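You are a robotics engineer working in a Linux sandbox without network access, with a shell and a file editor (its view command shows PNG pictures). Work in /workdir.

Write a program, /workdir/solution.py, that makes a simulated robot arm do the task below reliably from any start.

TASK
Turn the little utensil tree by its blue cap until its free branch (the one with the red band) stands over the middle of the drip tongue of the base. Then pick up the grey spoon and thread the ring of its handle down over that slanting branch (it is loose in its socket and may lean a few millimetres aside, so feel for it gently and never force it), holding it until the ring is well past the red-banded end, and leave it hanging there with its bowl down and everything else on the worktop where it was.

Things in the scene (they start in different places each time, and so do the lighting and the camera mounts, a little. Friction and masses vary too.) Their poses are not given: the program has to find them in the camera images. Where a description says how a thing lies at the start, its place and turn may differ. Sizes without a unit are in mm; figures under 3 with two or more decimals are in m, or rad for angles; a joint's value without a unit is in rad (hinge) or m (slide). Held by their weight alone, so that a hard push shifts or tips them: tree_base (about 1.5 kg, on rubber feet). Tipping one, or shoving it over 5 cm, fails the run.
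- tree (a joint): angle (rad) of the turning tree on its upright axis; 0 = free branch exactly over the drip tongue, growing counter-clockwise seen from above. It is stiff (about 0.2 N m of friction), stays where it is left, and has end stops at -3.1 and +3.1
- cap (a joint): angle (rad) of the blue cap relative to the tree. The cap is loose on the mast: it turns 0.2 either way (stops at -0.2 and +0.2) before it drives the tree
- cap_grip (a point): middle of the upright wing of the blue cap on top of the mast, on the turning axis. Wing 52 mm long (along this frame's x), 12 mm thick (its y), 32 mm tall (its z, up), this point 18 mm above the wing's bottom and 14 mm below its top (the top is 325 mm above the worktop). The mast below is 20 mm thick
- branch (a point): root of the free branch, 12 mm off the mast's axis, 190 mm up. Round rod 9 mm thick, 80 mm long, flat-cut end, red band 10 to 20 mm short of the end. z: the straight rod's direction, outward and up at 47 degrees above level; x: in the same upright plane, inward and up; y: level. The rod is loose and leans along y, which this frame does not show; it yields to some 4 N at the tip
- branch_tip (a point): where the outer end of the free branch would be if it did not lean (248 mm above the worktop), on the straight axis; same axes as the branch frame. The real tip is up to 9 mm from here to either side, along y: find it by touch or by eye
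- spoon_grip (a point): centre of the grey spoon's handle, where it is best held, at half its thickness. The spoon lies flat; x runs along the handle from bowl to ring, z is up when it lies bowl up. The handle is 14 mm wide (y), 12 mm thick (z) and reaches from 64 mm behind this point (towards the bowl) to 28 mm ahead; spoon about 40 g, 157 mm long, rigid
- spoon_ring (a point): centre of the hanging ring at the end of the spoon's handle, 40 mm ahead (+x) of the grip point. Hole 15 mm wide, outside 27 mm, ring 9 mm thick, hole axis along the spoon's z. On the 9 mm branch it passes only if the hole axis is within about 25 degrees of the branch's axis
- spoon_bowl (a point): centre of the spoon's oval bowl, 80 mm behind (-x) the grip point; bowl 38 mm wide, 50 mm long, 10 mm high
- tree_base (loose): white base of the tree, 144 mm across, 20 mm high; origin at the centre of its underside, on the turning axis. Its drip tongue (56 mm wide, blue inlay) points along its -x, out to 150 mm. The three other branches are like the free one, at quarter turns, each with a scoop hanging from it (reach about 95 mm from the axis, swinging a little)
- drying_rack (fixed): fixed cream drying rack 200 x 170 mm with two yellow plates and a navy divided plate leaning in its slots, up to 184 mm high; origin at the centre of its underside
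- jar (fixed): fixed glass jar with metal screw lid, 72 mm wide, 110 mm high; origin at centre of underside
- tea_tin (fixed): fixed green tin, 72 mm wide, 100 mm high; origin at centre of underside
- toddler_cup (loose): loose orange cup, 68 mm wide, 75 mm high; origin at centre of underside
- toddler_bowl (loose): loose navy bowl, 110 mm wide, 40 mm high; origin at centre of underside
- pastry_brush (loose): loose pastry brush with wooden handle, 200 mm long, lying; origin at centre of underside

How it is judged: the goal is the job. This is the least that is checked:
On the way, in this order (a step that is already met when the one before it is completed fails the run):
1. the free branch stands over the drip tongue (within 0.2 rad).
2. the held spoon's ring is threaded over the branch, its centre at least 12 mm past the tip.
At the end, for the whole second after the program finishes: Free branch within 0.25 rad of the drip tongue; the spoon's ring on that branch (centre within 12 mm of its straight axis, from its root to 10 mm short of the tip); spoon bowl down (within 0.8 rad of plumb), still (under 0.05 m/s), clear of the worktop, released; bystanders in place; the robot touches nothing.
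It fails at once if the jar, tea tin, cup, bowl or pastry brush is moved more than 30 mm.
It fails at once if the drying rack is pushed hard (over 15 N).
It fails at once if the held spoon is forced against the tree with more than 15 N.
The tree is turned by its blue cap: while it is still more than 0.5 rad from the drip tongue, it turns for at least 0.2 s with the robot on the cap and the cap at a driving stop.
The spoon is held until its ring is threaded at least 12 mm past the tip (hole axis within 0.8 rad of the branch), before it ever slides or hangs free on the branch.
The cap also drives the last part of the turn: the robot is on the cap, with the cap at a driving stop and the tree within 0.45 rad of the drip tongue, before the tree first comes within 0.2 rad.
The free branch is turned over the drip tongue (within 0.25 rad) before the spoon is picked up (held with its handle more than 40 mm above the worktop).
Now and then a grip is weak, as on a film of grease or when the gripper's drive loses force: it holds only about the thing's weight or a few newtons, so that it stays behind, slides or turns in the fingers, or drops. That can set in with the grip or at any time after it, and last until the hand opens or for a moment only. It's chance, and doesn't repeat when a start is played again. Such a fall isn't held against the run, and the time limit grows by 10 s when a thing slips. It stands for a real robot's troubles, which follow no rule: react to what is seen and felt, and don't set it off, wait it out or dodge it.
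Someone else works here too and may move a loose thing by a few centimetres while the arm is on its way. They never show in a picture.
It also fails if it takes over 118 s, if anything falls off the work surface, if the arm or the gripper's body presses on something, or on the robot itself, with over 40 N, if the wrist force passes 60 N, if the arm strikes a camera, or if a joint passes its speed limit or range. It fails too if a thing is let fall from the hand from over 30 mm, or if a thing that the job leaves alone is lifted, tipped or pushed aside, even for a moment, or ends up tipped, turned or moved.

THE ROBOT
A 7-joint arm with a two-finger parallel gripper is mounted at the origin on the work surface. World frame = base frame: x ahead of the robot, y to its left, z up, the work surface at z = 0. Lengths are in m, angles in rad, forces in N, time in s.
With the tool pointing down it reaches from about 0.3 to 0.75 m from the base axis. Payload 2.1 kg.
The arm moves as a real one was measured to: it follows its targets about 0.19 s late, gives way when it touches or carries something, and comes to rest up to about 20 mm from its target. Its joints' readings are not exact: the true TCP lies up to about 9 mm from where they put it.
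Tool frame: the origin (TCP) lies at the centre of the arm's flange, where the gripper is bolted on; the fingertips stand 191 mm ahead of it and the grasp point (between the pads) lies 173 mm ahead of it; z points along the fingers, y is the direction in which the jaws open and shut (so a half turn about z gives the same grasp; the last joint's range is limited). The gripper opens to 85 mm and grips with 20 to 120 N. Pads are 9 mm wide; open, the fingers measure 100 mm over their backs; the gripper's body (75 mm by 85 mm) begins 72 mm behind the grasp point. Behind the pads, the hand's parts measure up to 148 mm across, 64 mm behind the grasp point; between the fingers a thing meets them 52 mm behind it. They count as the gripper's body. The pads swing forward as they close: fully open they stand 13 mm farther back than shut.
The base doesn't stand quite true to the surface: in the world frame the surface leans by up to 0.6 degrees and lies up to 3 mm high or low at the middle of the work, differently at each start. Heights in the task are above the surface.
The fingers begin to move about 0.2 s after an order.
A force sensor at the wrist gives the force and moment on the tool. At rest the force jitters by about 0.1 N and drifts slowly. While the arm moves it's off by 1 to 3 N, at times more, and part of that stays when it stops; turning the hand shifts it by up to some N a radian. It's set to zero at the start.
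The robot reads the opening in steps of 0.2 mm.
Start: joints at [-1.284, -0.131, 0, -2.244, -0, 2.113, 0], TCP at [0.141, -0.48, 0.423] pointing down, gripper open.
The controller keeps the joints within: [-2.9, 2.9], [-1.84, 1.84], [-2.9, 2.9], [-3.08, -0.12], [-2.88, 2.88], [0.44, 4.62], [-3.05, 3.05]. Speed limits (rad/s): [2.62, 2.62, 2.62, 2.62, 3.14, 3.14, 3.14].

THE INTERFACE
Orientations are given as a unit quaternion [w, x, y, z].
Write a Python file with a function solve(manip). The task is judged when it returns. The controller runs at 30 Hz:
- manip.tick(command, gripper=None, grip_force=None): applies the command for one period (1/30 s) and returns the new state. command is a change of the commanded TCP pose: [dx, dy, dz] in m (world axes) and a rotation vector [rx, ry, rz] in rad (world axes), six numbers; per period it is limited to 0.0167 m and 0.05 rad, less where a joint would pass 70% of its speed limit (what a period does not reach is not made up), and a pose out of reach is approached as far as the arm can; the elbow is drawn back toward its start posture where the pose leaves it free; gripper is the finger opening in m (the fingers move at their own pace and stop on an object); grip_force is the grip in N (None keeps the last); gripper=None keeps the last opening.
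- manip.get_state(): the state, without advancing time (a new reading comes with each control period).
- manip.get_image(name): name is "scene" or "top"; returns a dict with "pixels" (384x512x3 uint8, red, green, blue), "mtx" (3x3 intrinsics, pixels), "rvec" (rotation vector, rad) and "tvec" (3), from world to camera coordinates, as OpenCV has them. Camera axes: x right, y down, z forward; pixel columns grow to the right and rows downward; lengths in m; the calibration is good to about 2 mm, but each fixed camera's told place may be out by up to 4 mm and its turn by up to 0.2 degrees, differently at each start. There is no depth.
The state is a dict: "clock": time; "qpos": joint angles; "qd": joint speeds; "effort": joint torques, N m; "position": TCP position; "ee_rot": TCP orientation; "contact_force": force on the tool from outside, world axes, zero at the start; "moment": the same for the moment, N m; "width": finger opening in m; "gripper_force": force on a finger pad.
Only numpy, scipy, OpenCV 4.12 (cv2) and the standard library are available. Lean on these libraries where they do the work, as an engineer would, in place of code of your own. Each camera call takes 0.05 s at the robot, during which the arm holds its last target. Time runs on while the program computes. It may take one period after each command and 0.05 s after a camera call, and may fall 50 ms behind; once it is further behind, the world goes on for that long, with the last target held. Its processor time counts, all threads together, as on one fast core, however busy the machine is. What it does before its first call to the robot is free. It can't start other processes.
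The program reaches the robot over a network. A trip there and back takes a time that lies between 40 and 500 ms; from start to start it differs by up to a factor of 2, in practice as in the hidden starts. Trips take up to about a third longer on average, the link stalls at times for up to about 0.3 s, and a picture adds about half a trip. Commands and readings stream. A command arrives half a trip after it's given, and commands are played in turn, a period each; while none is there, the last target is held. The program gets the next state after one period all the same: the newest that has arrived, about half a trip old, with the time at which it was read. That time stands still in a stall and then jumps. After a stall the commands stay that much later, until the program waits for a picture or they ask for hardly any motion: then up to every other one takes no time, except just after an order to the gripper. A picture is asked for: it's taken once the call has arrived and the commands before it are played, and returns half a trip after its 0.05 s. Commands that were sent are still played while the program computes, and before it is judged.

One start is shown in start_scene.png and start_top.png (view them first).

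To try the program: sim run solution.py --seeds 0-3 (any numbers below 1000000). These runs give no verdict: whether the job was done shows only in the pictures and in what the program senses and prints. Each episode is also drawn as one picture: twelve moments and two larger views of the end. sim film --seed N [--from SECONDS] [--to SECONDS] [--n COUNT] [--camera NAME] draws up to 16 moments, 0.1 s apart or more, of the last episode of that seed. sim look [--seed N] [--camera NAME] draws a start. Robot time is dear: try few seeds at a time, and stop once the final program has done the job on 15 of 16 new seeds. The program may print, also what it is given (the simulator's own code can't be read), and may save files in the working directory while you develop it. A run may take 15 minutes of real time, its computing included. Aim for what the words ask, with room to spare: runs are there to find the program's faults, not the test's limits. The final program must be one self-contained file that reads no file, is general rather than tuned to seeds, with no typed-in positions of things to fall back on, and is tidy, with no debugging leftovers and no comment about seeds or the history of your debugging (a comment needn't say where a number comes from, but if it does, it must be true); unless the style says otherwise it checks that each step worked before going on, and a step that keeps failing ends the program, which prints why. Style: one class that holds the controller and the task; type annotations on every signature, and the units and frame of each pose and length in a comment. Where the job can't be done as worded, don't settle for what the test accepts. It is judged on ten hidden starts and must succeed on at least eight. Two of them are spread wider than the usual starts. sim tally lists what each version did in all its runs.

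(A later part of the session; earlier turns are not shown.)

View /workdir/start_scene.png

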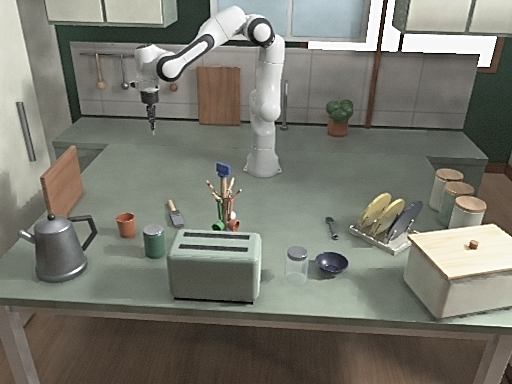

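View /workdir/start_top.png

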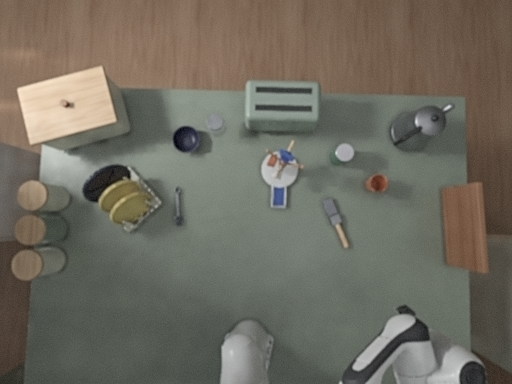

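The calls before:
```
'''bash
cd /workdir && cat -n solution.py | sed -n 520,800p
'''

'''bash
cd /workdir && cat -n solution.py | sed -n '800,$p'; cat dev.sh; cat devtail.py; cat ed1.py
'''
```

```text
   520	            held_up = tick * PERIOD > 1.0 and behind > 0.012  # by something the wrist cannot feel
   521	            if held_up or self.emptied():
   522	                self.goal = self.position()
   523	                break
   524	        return None
   525	
   526	    def give_way(self, push: Array) -> None:
   527	        """Let the goal drift for one period with a force (N, world) beyond a dead band."""
   528	        size = np.linalg.norm(push)
   529	        if size > 0.5:
   530	            self.goal = self.goal + 0.0012 * PERIOD * push * (1 - 0.5 / size)
   531	
   532	    def open_jaws(self, width: float) -> None:
   533	        """Open to a width (m) and wait for it."""
   534	        self.jaws, self.grip = width, 20.0
   535	        for _ in range(round(2.0 / PERIOD)):
   536	            if self.state["width"] < width - 0.003:
   537	                self.step(correct=False)
   538	
   539	    def close_jaws(self) -> None:
   540	        """Grip, and wait until the fingers have met something or each other."""
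   541	        self.jaws, self.grip = 0.0, 70.0
   542	        self.wait(len(self.recent) * PERIOD + 0.1, correct=False)
   543	        for _ in range(round(1.5 / PERIOD)):
   544	            if self.state["width"] > 0.016:
   545	                self.step(correct=False)
   546	        self.wait(0.2, correct=False)
   547	
   548	    def holding(self) -> bool:
   549	        """Whether the jaws are shut on the wing or the handle; the pads squash by some mm."""
   550	        return self.jaws == 0.0 and 0.004 < self.state["width"] < 0.018
   551	
   552	    def emptied(self) -> bool:
   553	        """Whether the jaws are shut on nothing."""
   554	        return self.jaws == 0.0 and self.state["width"] <= 0.004
   555	
   556	    # ------------------------------------------------------------ looking
   557	
   558	    def picture(self, name: str) -> View:
   559	        """Take a picture. How long that takes tells the link's delay."""
   560	        view = make_view(self.manip.get_image(name))
   561	        self.state = self.manip.get_state()
   562	        return view
   563	
   564	    def survey(self) -> None:
   565	        """Take both pictures and locate the tree."""
   566	        for _ in range(3):
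   567	            self.top = self.picture("top")
   568	            before = self.state["clock"]
   569	            self.scene = self.picture("scene")
   570	            trip = (self.state["clock"] - before - 0.08) / 1.5  # s
   571	            delay = round(np.clip(trip + 0.2, 0.3, 0.75) / PERIOD)
   572	            self.recent = deque([self.recent[-1]] * delay, delay)
   573	            base = find_base(self.top)
   574	            if base is not None:
   575	                self.base, self.cap = base, find_cap(self.top, base)
   576	                self.branch, self.lean = find_branch(self.top, self.cap)
   577	                return
   578	        raise RuntimeError("the tree's base cannot be seen")
   579	
   580	    def has_moved(self, channel: str, points: Array) -> bool:
   581	        """Whether what the scene camera saw at world points (m) in the survey has left them."""
   582	        now, then = self.picture("scene"), sample(self.scene, channel, points)
   583	        shift, match = maximise(
   584	            lambda shift: likeness(sample(now, channel, points + np.r_[shift, 0]), then),
   585	            np.zeros(2), [0.006, 0.003])
   586	        return match < 0.6 or np.linalg.norm(shift) > 0.007
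   587	
   588	    def tree_has_moved(self) -> bool:
   589	        """Whether the cap has left its place since the survey."""
   590	        aside, height = np.meshgrid(np.arange(-0.04, 0.041, 0.003), np.arange(0.26, 0.345, 0.003))
   591	        return self.has_moved("blue", place([*self.cap, 0], 0, aside, height))
   592	
   593	    def stand_back(self) -> None:
   594	        """Take the hand to where it hides nothing from the top camera."""
   595	        self.steer(FINGERTIPS)
   596	        rest = np.array([0.29, 0.08, 0.33])  # m, world
   597	        level = max(self.goal[2], rest[2])
   598	        self.move(rest, 0.22, 0.0, 0.0, via=[np.r_[self.goal[:2], level], np.r_[rest[:2], level]])
   599	        self.wait(0.2)
   600	
   601	    def axis(self, height: float) -> Array:
   602	        """The point of the tree's axis at a height (m), as the arm feels it (m, world)."""
   603	        return np.r_[self.cap, height] + self.offset
   604	
   605	    def tree_angle(self) -> float:
   606	        """Angle (rad) of the free branch from the tongue."""
   607	        return wrap(self.branch - self.base[2])
   608	
   609	    # ------------------------------------------------------------ turning the tree
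   610	
   611	    def feel_wing(self, centre: Array, size: float) -> Array:
   612	        """Close the jaws slowly until a finger meets the wing, which is `size` (m) across them.
   613	
   614	        Returns `centre` (m, world) shifted onto the wing's middle plane, and reopens the jaws.
   615	        """
   616	        self.wait(0.2, correct=False)
   617	        resting, opening = self.load(6), self.jaws
   618	        across = self.turn().apply([0, 1, 0]) * [1, 1, 0]
   619	        for tick in range(round((opening - size) / 0.011 / PERIOD) + 2 * len(self.recent) + 10):
   620	            self.jaws = max(opening - 0.011 * PERIOD * tick, size - 0.002)
   621	            self.step(correct=False)
   622	            push = self.push(resting) @ across
   623	            if abs(push) > 0.5 or self.state["gripper_force"] > 3:
   624	                self.jaws = opening
   625	                aside = np.sign(push) * max(self.state["width"] - size, 0.0) / 2
   626	                return centre + across * ((self.position() - centre) @ across + aside)
   627	        raise RuntimeError("the fingers did not find the cap's wing")
   628	
   629	    def feel_cap_top(self) -> None:
   630	        """Set the nearly shut fingers down on the wing to learn its height, then open them."""
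   631	        self.move(self.axis(CAP_TOP + 0.02), 0.04)
   632	        self.wait(0.3)
   633	        contact = self.touch(self.axis(CAP_TOP - 0.014), 0.016, 2.0)
   634	        if contact is not None:
   635	            self.offset[2] = contact[2] - CAP_TOP
   636	        self.goal = self.axis(CAP_TOP + 0.008)
   637	        self.wait(0.3)
   638	        self.open_jaws(CAP_JAWS)
   639	
   640	    def centre_on_cap(self, side: float) -> None:
   641	        """Find the tree's axis by feeling the wing's thickness, then its length with the hand
   642	        turned by `side` (rad), and if need be its thickness again."""
   643	        yaw = self.yaw
   644	        first = self.feel_wing(self.goal, WING_THICKNESS)
   645	        self.jaws = 0.085
   646	        self.wait(0.5, correct=False)
   647	        self.move(first - 0.003 * UP, 0.03, yaw + side)
   648	        self.settle(0.003, 0.5)
   649	        centre = self.feel_wing(first, WING_LENGTH)
   650	        self.wait(0.3, correct=False)
   651	        self.move(centre, 0.03, yaw)
   652	        self.jaws = 0.023
   653	        if abs((centre - first) @ heading(yaw)) > 0.005:  # off its axis the loose cap gave way
   654	            self.settle(0.0015, 1.0)
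   655	            self.wait(0.4)
   656	            self.goal = self.feel_wing(centre, WING_THICKNESS)
   657	        self.offset[:2] = self.goal[:2] - self.cap
   658	        self.cap_felt = True
   659	
   660	    def drive_cap(self, resting: Array, limits: tuple[float, float]) -> None:
   661	        """Turn the held cap through its play and on by the tree's angle, within yaw limits (rad).
   662	
   663	        The hand bears down and gives way sideways, so that the base keeps its footing.
   664	        """
   665	        angle, start = self.tree_angle(), self.yaw
   666	        way = -np.sign(angle)
   667	        end, driving, rate = start + way * (abs(angle) + 2.5 * CAP_PLAY), False, 0.0
   668	        idle = 0
   669	        while idle < (6 if driving else len(self.recent)):
   670	            left = np.clip(end, *limits) - self.yaw
   671	            fastest = 0.7 if driving else min(0.35, 1.2 * abs(angle))  # rad / s
   672	            rate = min(rate + 1.0 * PERIOD, fastest, np.sqrt(2.0 * abs(left)))
   673	            self.yaw += np.clip(left, -rate * PERIOD, rate * PERIOD)
   674	            idle = idle + 1 if abs(left) < 1e-3 else 0
   675	            self.press = min(self.press + 25 * PERIOD, 16.0)
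   676	            self.give_way(self.push(resting) * [1, 1, 0])
   677	            self.step(correct=False)
   678	            if not driving and -way * (self.load(1) - resting)[5] > 0.08:
   679	                driving, end = True, self.hand_yaw(self.yaw) - angle + way * 0.03
   680	        while self.press > 0:
   681	            self.press = max(self.press - 60 * PERIOD, 0.0)
   682	            self.step(correct=False)
   683	
   684	    def turn_cap(self) -> None:
   685	        """One go at driving the tree to the tongue with the cap. Ends above the cap."""
   686	        sweep = -self.tree_angle() - np.sign(self.tree_angle()) * (CAP_PLAY + 0.02)  # rad
   687	        ahead = np.arctan2(self.base[1], self.base[0])  # yaw at which the last joint is centred
   688	        yaw = ahead - sweep / 2 + wrap(2 * (self.branch - ahead + sweep / 2)) / 2
   689	        if abs(yaw - ahead) > WRIST_TURN:
   690	            yaw -= np.pi * np.sign(yaw - ahead)
   691	        above = self.axis(CAP_TOP + 0.035)
   692	        self.jaws = CAP_JAWS if self.cap_felt else 0.008
   693	        self.move(above, 0.25, yaw, 0.0, via=[np.r_[self.goal[:2], 0.42], above + 0.04 * UP])
   694	        self.settle(0.004, 0.5)
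   695	        if self.tree_has_moved():
   696	            print("the tree was moved; looking again")
   697	            return
   698	        if not self.cap_felt:
   699	            self.feel_cap_top()
   700	        if not self.move(self.axis(CAP_TOP - 0.02), 0.035, guard=3.0):
   701	            print("the fingers met something over the cap; looking again")
   702	            self.cap_felt = False
   703	        else:
   704	            self.settle(0.002, 0.5)
   705	            if not self.cap_felt:
   706	                self.centre_on_cap(np.pi / 2 * np.sign(ahead - yaw))
   707	            self.settle(0.0012, 1.2)
   708	            resting = self.load(6)
   709	            self.close_jaws()
   710	            if self.holding():
   711	                self.drive_cap(resting, (ahead - WRIST_TURN, ahead + WRIST_TURN))
   712	            else:
   713	                print("the jaws did not close on the wing; looking again")
   714	                self.cap_felt = False
   715	            self.open_jaws(0.036)
   716	        self.move(np.r_[self.goal[:2], above[2] + 0.01], 0.1)
   717	
   718	    def turn_tree(self) -> None:
   719	        """Turn the free branch over the middle of the tongue, checking by eye."""
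   720	        for attempt in range(5):
   721	            if abs(self.tree_angle()) < (0.1 if attempt < 2 else 0.15):
   722	                print(f"the free branch stands {self.tree_angle():+.2f} rad from the tongue")
   723	                return
   724	            if attempt < 4:
   725	                self.turn_cap()
   726	                self.stand_back()
   727	                self.survey()
   728	        raise RuntimeError("the tree would not turn to the tongue")
   729	
   730	    # ------------------------------------------------------------ picking up the spoon
   731	
   732	    def rod(self) -> tuple[Array, float, Array]:
   733	        """The free branch as the arm should feel it: its tip (m, world), the hand's yaw (rad)
   734	        for threading, and the world unit vectors inward-up, sideways and outward along it."""
   735	        tip = rod_points([*self.cap, self.branch], ROD_LENGTH, self.lean) + self.offset
   736	        yaw = wrap(self.branch + np.pi + self.lean / (ROD_LENGTH * np.cos(ROD_SLOPE)))
   737	        return tip, yaw, Rotation.from_euler("ZY", [yaw, ROD_SLOPE - np.pi / 2]).as_matrix().T
   738	
   739	    def elbow_room(self, slant: float, span: float) -> float:
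   740	        """How far (rad) the elbow stays off its limit at the branch, with the hand at a slant (rad)
   741	        to the spoon and gripping it a span (m) from the ring."""
   742	        tip, yaw, (inward, _, outward) = self.rod()
   743	        fingertips = tip + 0.02 * outward - (0.03 + span) * inward
   744	        return posture_for(fingertips, yaw, np.pi / 2 - ROD_SLOPE - slant, self.home)[3] - ELBOW_LIMIT
   745	
   746	    @staticmethod
   747	    def can_hang(slant: float, room: float) -> bool:
   748	        """Whether a grasp with this slant (rad) and elbow room (rad) will do at the branch.
   749	
   750	        The ring passes a little askew too, and each rad of that gains about a rad of room.
   751	        """
   752	        return slant > -0.1 and ELBOW_MARGIN - room < MOST_ASKEW
   753	
   754	    def plan_grasp(self) -> tuple[float, float]:
   755	        """Choose the hand's slant (rad) and the span (m) from the ring at which to grip.
   756	
   757	        Slanting keeps the elbow off its limit at a near tree, but first of all the hand and wrist
   758	        must stay clear of the tree and the plates on their way down to the spoon.
   759	        """
   760	        crown = [rod_points([*self.cap, self.branch + quarter], np.linspace(0, ROD_LENGTH + 0.004, 9))
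   761	                 for quarter in np.arange(4) * np.pi / 2]
   762	        angle, height = np.meshgrid(np.arange(0, 2 * np.pi, 0.3), np.arange(0.02, CAP_TOP, 0.015))
   763	        radius = np.select([height < 0.03, height < 0.12, height < 0.2, height < 0.27],
   764	                           [0.068, 0.06, 0.04, 0.01], 0.024)  # base, scoops, handles, mast; cap
   765	        trunk = place(self.base, radius * np.cos(angle), radius * np.sin(angle), height)
   766	        obstacles = cKDTree(np.vstack([*crown, trunk.reshape(-1, 3),
   767	                                       find_plates(self.top, self.scene, self.spoon)]))
   768	        radii = np.r_[HAND_BALLS[:, 3], WRIST_BALLS[:, 3]]
   769	
   770	        def clearance(slant: float, span: float) -> float:
   771	            grip = place(self.spoon, RING_X - span, 0.0, 0.0)
   772	            frames = link_frames(posture_for(grip, self.spoon[2], -slant, self.home))
   773	            centres = np.vstack([balls[:, :3] @ frame[:3, :3].T + frame[:3, 3] for balls, frame
   774	                                 in ((HAND_BALLS, frames[6]), (WRIST_BALLS, frames[5]))])
   775	            descent = centres + np.arange(0, 0.25, 0.015)[:, None, None] * UP
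   776	            return float(np.min(obstacles.query(descent)[0] - radii))
   777	
   778	        def merit(grasp: tuple[float, float]) -> float:
   779	            slant, span = grasp
   780	            gap, room = clearance(slant, span), self.elbow_room(slant, span)
   781	            reach = 0.1 * min(room, 0.1) if self.can_hang(slant, room) else -0.03
   782	            return (min(gap, 0.03) + 8 * min(gap, 0.008) + reach
   783	                    - 0.01 * abs(slant - np.radians(15)) - 0.1 * abs(span - 0.056))
   784	
   785	        grasp = max(((np.radians(degrees), span) for degrees in range(-30, 31, 5)
   786	                     for span in (0.045, 0.056, 0.07)), key=merit)
   787	        if clearance(*grasp) < -0.008:
   788	            raise RuntimeError("the spoon lies where the hand cannot get at it")
   789	        return grasp
   790	
   791	    def pick_spoon(self) -> bool:
   792	        """One go at gripping the spoon. On success its ring is the steered point."""
   793	        spoon, quality = find_spoon(mark_spoon(self.top, self.empty))
   794	        if quality < 0.62:
   795	            print("the spoon cannot be seen")
   796	            return False
   797	        lay_still = np.linalg.norm(spoon[:2] - self.spoon[:2]) < 0.003
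   798	        self.spoon = spoon
   799	        self.slant, span = self.plan_grasp()
   800	        room = self.elbow_room(self.slant, span)
```

```text
   800	        room = self.elbow_room(self.slant, span)
   801	        self.fit_to_hang = self.can_hang(self.slant, room)
   802	        self.hanging_tilt = np.pi / 2 - ROD_SLOPE - self.slant - max(ELBOW_MARGIN - room, 0.0)
   803	        ahead = np.arctan2(spoon[1], spoon[0])
   804	        yaw = ahead + np.clip(wrap(spoon[2] - ahead), -WRIST_TURN - 0.1, WRIST_TURN + 0.1)
   805	        offset = self.offset * [0.7, 0.7, 1]  # the errors at the cap carry over only in part
   806	        grip = place(spoon, RING_X - span, 0.0, 0.0) + offset
   807	        self.jaws, self.grip = SPOON_JAWS, 20
   808	        high = np.r_[grip[:2], CAP_TOP + 0.04]
   809	        self.move(grip + 0.2 * UP, 0.25, yaw, -self.slant, via=[high, high])
   810	        self.wait(0.3)
   811	        if not self.move(grip + 0.07 * UP, 0.1, guard=5.0):
   812	            print("the way to the spoon is blocked")
   813	            return False
   814	        x, y, _, near = spoon_template()
   815	        if not lay_still and self.has_moved("grey", place(spoon, x[near], y[near], 0.006)):
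   816	            print("the spoon was moved")
   817	            return False
   818	        self.wait(0.3)
   819	        if not self.move(grip + 0.022 * UP, 0.05, guard=3.0):
   820	            print("the way to the spoon is blocked")
   821	            return False
   822	        self.wait(0.3)
   823	        bottom = self.touch(grip - 0.018 * UP, 0.016, 2.0)
   824	        if bottom is None:
   825	            print("the fingers did not reach the worktop")
   826	            return False
   827	        self.goal = np.r_[grip[:2], bottom[2] + 0.003]
   828	        self.settle(0.0012, 0.6)
   829	        self.close_jaws()
   830	        if self.holding() and self.state["gripper_force"] < 35:
   831	            print("the grip is weak; gripping again")
   832	            self.open_jaws(0.024)
   833	            self.close_jaws()
   834	        if not self.holding():
   835	            print("the jaws did not close on the handle")
   836	            self.open_jaws(SPOON_JAWS)
   837	            return False
   838	        # The lower corner of a fingertip touched, while the open pads stood a little way back.
   839	        offset[2] = bottom[2] + 0.0015 - 0.0045 * abs(np.sin(self.slant))
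   840	        if self.empty is None:
   841	            self.empty = without_spoon(self.top, spoon)
   842	        ring = place(spoon, RING_X, 0.0, HANDLE_THICKNESS / 2) + offset
   843	        self.steer(self.turn().inv().apply(ring - self.state["position"]) * [1, 0, 1])
   844	        return True
   845	
   846	    def lay_down(self) -> None:
   847	        """Put the spoon on bare worktop, however it now sits in the fingers, and let it go."""
   848	        spot = find_free_spot(self.top, self.goal) + self.offset
   849	        yaw = np.arctan2(spot[1], spot[0])
   850	        self.steer(FINGERTIPS)
   851	        start = spot - 0.03 * heading(yaw)
   852	        level = max(self.goal[2], 0.2)
   853	        self.move(start + 0.12 * UP, 0.18, yaw, -self.slant,
   854	                  via=[np.r_[self.goal[:2], level], np.r_[start[:2], level]])
   855	        self.settle(0.005, 0.3)
   856	        self.wait(0.2)
   857	        contact = self.touch(start - 0.015 * UP, 0.035, 2.5)
   858	        if contact is not None and contact[2] - spot[2] > 0.015 and self.holding():
   859	            # It hangs bowl down: ease the grip and let it pivot flat about the bowl's tip.
   860	            self.jaws, height, length = HANDLE_WIDTH - 0.001, contact[2] - spot[2], 0.095
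   861	            ahead = heading(yaw) * (length - np.sqrt(max(length ** 2 - height ** 2, 0.0)))
   862	            self.move(start + ahead + 0.01 * UP, 0.04, via=[self.goal + 0.8 * ahead], guard=10.0)
   863	        self.open_jaws(SPOON_JAWS)
   864	
   865	    # ------------------------------------------------------------ hanging the spoon
   866	
   867	    def carry(self) -> bool:
   868	        """Lift the ring and bring it round the tree to just below the free branch's end."""
   869	        tip, yaw, (inward, sideways, outward) = self.rod()
   870	        stand_off = tip + 0.02 * outward - 0.03 * inward
   871	        aside = (self.goal - stand_off) @ sideways
   872	        lifted = np.r_[self.goal[:2], stand_off[2] + 0.02]
   873	        corner = stand_off + sideways * aside + 0.03 * outward
   874	        arrived = self.move(stand_off, 0.16, yaw, self.hanging_tilt,
   875	                            via=[lifted, lifted, corner, corner])
   876	        self.wait(0.2)
   877	        return arrived and self.holding()
   878	
   879	    def feel_rod(self, side: float) -> Array | None:
   880	        """Touch the branch with the outside of the ring, from below and from one side (+1 or -1).
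   881	
   882	        Returns the place of its tip (m, world). Ends with the ring lined up just off the tip.
   883	        """
   884	        tip, _, (inward, sideways, outward) = self.rod()
   885	        apart = RING_OUTER + ROD_RADIUS  # m between the centres at a touch
   886	        level = tip - 0.014 * outward
   887	        self.move(tip + 0.02 * outward - 0.03 * inward, 0.05)
   888	        self.wait(0.3)
   889	        if not self.move(level - (apart + 0.011) * inward, 0.035, guard=2.0):
   890	            return None
   891	        self.settle(0.003, 0.4)
   892	        resting = self.load(10)
   893	        below = self.touch(level - (apart - 0.016) * inward, 0.008, 0.6)
   894	        if below is None:
   895	            return None
   896	        centre = level + inward * ((below - level) @ inward + apart)
   897	        start = centre + side * (apart + 0.011) * sideways
   898	        under = self.goal - 0.008 * inward
   899	        self.move(under, 0.04)
   900	        self.wait(0.3)
   901	        if not self.move(start, 0.04, via=[under + start - centre] * 2, guard=3.5, resting=resting):
   902	            return None
   903	        self.settle(0.003, 0.4)
   904	        beside = self.touch(centre + side * (apart - 0.013) * sideways, 0.008, 0.6)
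   905	        if beside is None:
   906	            return None
   907	        plane = np.array([inward, sideways])
   908	        touches = (np.array([below, beside]) - centre) @ plane.T
   909	        fit = optimize.least_squares(
   910	            lambda rod: 1000 * (np.linalg.norm(touches - rod, axis=1) - apart), np.zeros(2))
   911	        tip = centre + fit.x @ plane + 0.014 * outward
   912	        self.move(self.goal + 0.003 * side * sideways + 0.03 * outward, 0.045)
   913	        self.wait(0.3)
   914	        # If the branch is still in the way here, the spoon has turned in the fingers.
   915	        if not self.move(tip + 0.016 * outward, 0.03, guard=2.5, resting=resting):
   916	            return None
   917	        self.settle(0.0015, 1.2)
   918	        return tip if np.linalg.norm(self.push(resting)) < 1.5 else None
   919	
   920	    def slide_on(self, tip: Array, depth: float, speed: float, dip: float = 0.0) -> float:
   921	        """Slide the ring along the branch to a depth (m) past its tip (m, world), giving way to
   922	        side forces, while the bowl dips by an angle (rad). Returns the depth reached (m)."""
   923	        _, _, (_, _, outward) = self.rod()
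   924	        resting, tilt = self.load(10), self.tilt
   925	        distance = depth - (tip - self.goal) @ outward
   926	        ticks = max(int(distance / speed / PERIOD), 1)
   927	        for tick in range(ticks + len(self.recent)):
   928	            push = self.push(resting)
   929	            along = push @ outward
   930	            across = push - along * outward
   931	            if along > 2.0 or np.linalg.norm(across) > 4 or not self.holding():
   932	                self.goal = self.goal + outward * ((self.position() - self.goal) @ outward + 0.002)
   933	                break
   934	            if tick < ticks:
   935	                self.goal = self.goal - outward * distance / ticks
   936	                self.tilt = tilt + dip * (tick + 1) / ticks
   937	            self.give_way(across)
   938	            self.step()
   939	        return float((tip - self.position()) @ outward)
   940	
   941	    def thread(self, tip: Array) -> bool:
   942	        """One go at threading the ring well down the branch whose tip (m, world) was felt."""
   943	        _, _, (inward, _, outward) = self.rod()
   944	        if self.slide_on(tip, 0.028, 0.013) < 0.022:
   945	            return False
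   946	        # Only a threaded ring cannot be drawn away from the branch.
   947	        caught = self.touch(self.goal - 0.009 * inward, 0.008, 0.6)
   948	        if caught is None:
   949	            return False
   950	        self.goal = self.goal + inward * ((caught - self.goal) @ inward + RING_HOLE - ROD_RADIUS)
   951	        self.wait(0.9)
   952	        depth = self.slide_on(tip, 0.056, 0.018, np.radians(12))
   953	        print(f"the ring is {1000 * depth:.0f} mm past the tip")
   954	        return depth > 0.03
   955	
   956	    def withdraw(self, distance: float, speed: float, tilt: float) -> None:
   957	        """Back away parallel to the branch by a distance (m) at a speed (m/s), to a tilt (rad)."""
   958	        _, _, (_, _, outward) = self.rod()
   959	        self.move(self.goal + distance * outward, speed, tilt=tilt)
   960	
   961	    def hang_spoon(self) -> None:
   962	        """Take the gripped spoon to the branch. Ends with the hand empty: the spoon is threaded
   963	        and let go, or it was lost, or it is laid down to be gripped afresh."""
   964	        if self.carry() and self.tree_has_moved():
   965	            print("the tree was moved")
   966	            ring = self.point
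   967	            self.stand_back()
   968	            self.survey()
   969	            self.steer(ring)
   970	            self.carry()
   971	        tip, _, (_, _, outward) = self.rod()
   972	        tilt = self.tilt
   973	        for side in (1.0, -1.0):
   974	            if not self.holding():
   975	                break
   976	            felt = self.feel_rod(side)
   977	            if felt is not None and self.thread(felt):
   978	                self.open_jaws(SPOON_JAWS)
   979	                self.steer(FINGERTIPS)
   980	                self.withdraw(0.08, 0.09, min(tilt, 0.2))
   981	                return
   982	            print("the ring did not go onto the branch")
   983	            if self.emptied():
   984	                self.jaws = 0.02
   985	            self.withdraw(max(0.025 - (self.goal - tip) @ outward, 0.0), 0.035, tilt)
   986	            # A second go with the same grip must not use up the time that a fresh grip needs.
   987	            if felt is None or REGRIP_TIME < TIME_LIMIT - self.state["clock"] < REGRIP_TIME + 18:
   988	                break
   989	        if self.holding():
   990	            print("laying the spoon down to grip it afresh")
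   991	            self.withdraw(0.045, 0.06, tilt)
   992	            self.lay_down()
   993	        else:
   994	            print("the spoon slipped out of the fingers")
   995	            self.jaws = SPOON_JAWS
   996	
   997	    def hangs(self) -> bool:
   998	        """Whether the spoon is seen on the free branch and not on the worktop; if so, wait until
   999	        it stops swinging."""
  1000	        if find_spoon(mark_spoon(self.top, self.empty))[1] > 0.75:
  1001	            return False
  1002	        branch = [*self.cap, self.branch]
  1003	        bowls = [find_hanging_bowl(mark_spoon(self.top, self.empty), branch)]
  1004	        while bowls[-1] is not None and len(bowls) < 12 and self.state["clock"] < TIME_LIMIT - 3:
  1005	            bowls.append(find_hanging_bowl(mark_spoon(self.picture("top"), self.empty), branch))
  1006	            if bowls[-1] is not None and len(bowls) > 2 and np.ptp(bowls[-3:], axis=0).max() < 0.002:
  1007	                break
  1008	        return bowls[-1] is not None
  1009	
  1010	    def run(self) -> None:
  1011	        """The whole task."""
  1012	        self.survey()
  1013	        self.turn_tree()
  1014	        for _ in range(5):
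  1015	            if abs(self.tree_angle()) > 0.16:
  1016	                self.turn_tree()
  1017	            gripped = self.pick_spoon()
  1018	            if gripped and self.fit_to_hang:
  1019	                self.hang_spoon()
  1020	            elif gripped:
  1021	                print("moving the spoon into the open to grip it afresh")
  1022	                self.lay_down()
  1023	            self.stand_back()
  1024	            self.survey()
  1025	            if gripped and self.hangs():
  1026	                print(f"the spoon hangs on the free branch, {self.tree_angle():+.2f} rad from the tongue")
  1027	                return
  1028	        raise RuntimeError("the spoon could not be hung on the branch")
  1029	
  1030	
  1031	def solve(manip: Any) -> None:
  1032	    """Entry point."""
  1033	    try:
  1034	        SpoonHanger(manip).run()
  1035	    except RuntimeError as reason:
  1036	        print(f"stopped: {reason}")
cat solution.py devtail.py > dev.py; sim run dev.py --seeds $1 | grep -v -E "DBG (moved|bowl)|has_moved False|carry True|turn_cap|hangs True"

_solve=solve
def solve(manip):
    import pickle,time,builtins,sys
    log=[];ims=[];ev=[]
    class M:
        def get_state(s):return manip.get_state()
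        def get_image(s,n):
            im=manip.get_image(n);ims.append((n,im,manip.get_state(),dict(point=H[0].point,jaws=H[0].jaws)));return im
        def tick(s,c,g=None,f=None):
            st=manip.tick(c,g,f);h=H[0];log.append(dict(st,goal=h.goal,point=h.point,yaw=h.yaw,tilt=h.tilt,trim=h.trim.copy(),jaws=g,lag=len(h.recent)));return st
    H=[]
    init=SpoonHanger.__init__
    def i2(s,m):H.append(s);init(s,m)
    SpoonHanger.__init__=i2
    np.set_printoptions(precision=4,suppress=True,linewidth=200)
    for n in 'survey drive_cap slide_on hang_spoon centre_on_cap turn_cap plan_grasp pick_spoon carry feel_rod thread let_go has_moved lay_down inspect_spoon hangs'.split():
        if not hasattr(SpoonHanger,n):continue
        def mk(f,n):
            def w(s,*a,**k):
                t=s.state['clock'];r=f(s,*a,**k);x=''
                if n=='survey':x=f'base {s.base} ang {s.tree_angle():.3f} lean {s.lean:.4f} lag {len(s.recent)}'
                if n in('centre_on_cap','pick_spoon'):x=f'off {s.offset} spoon {s.spoon} pt {s.point}'
                ev.append((n,t,s.state['clock']));print(f'[{t:.1f}-{s.state["clock"]:.1f}] {n} {"" if r is None else r} {x}');return r
            return w
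        setattr(SpoonHanger,n,mk(getattr(SpoonHanger,n),n))
    try:_solve(M())
    finally:
        k=int(ims[0][1]['tvec'].ravel()[0]*1e6)%1000000
        print('log',k);pickle.dump((log,ims,ev),open(f'/workdir/data/run_{k}.pkl','wb'))
import re
s=open('solution.py').read()
def rep(a,b,c=1):
    global s
    assert s.count(a)>=1,a
    s=s.replace(a,b)
def between(a,b,new):
    global s
    i=s.index(a);j=s.index(b,i);s=s[:i]+new+s[j:]
```

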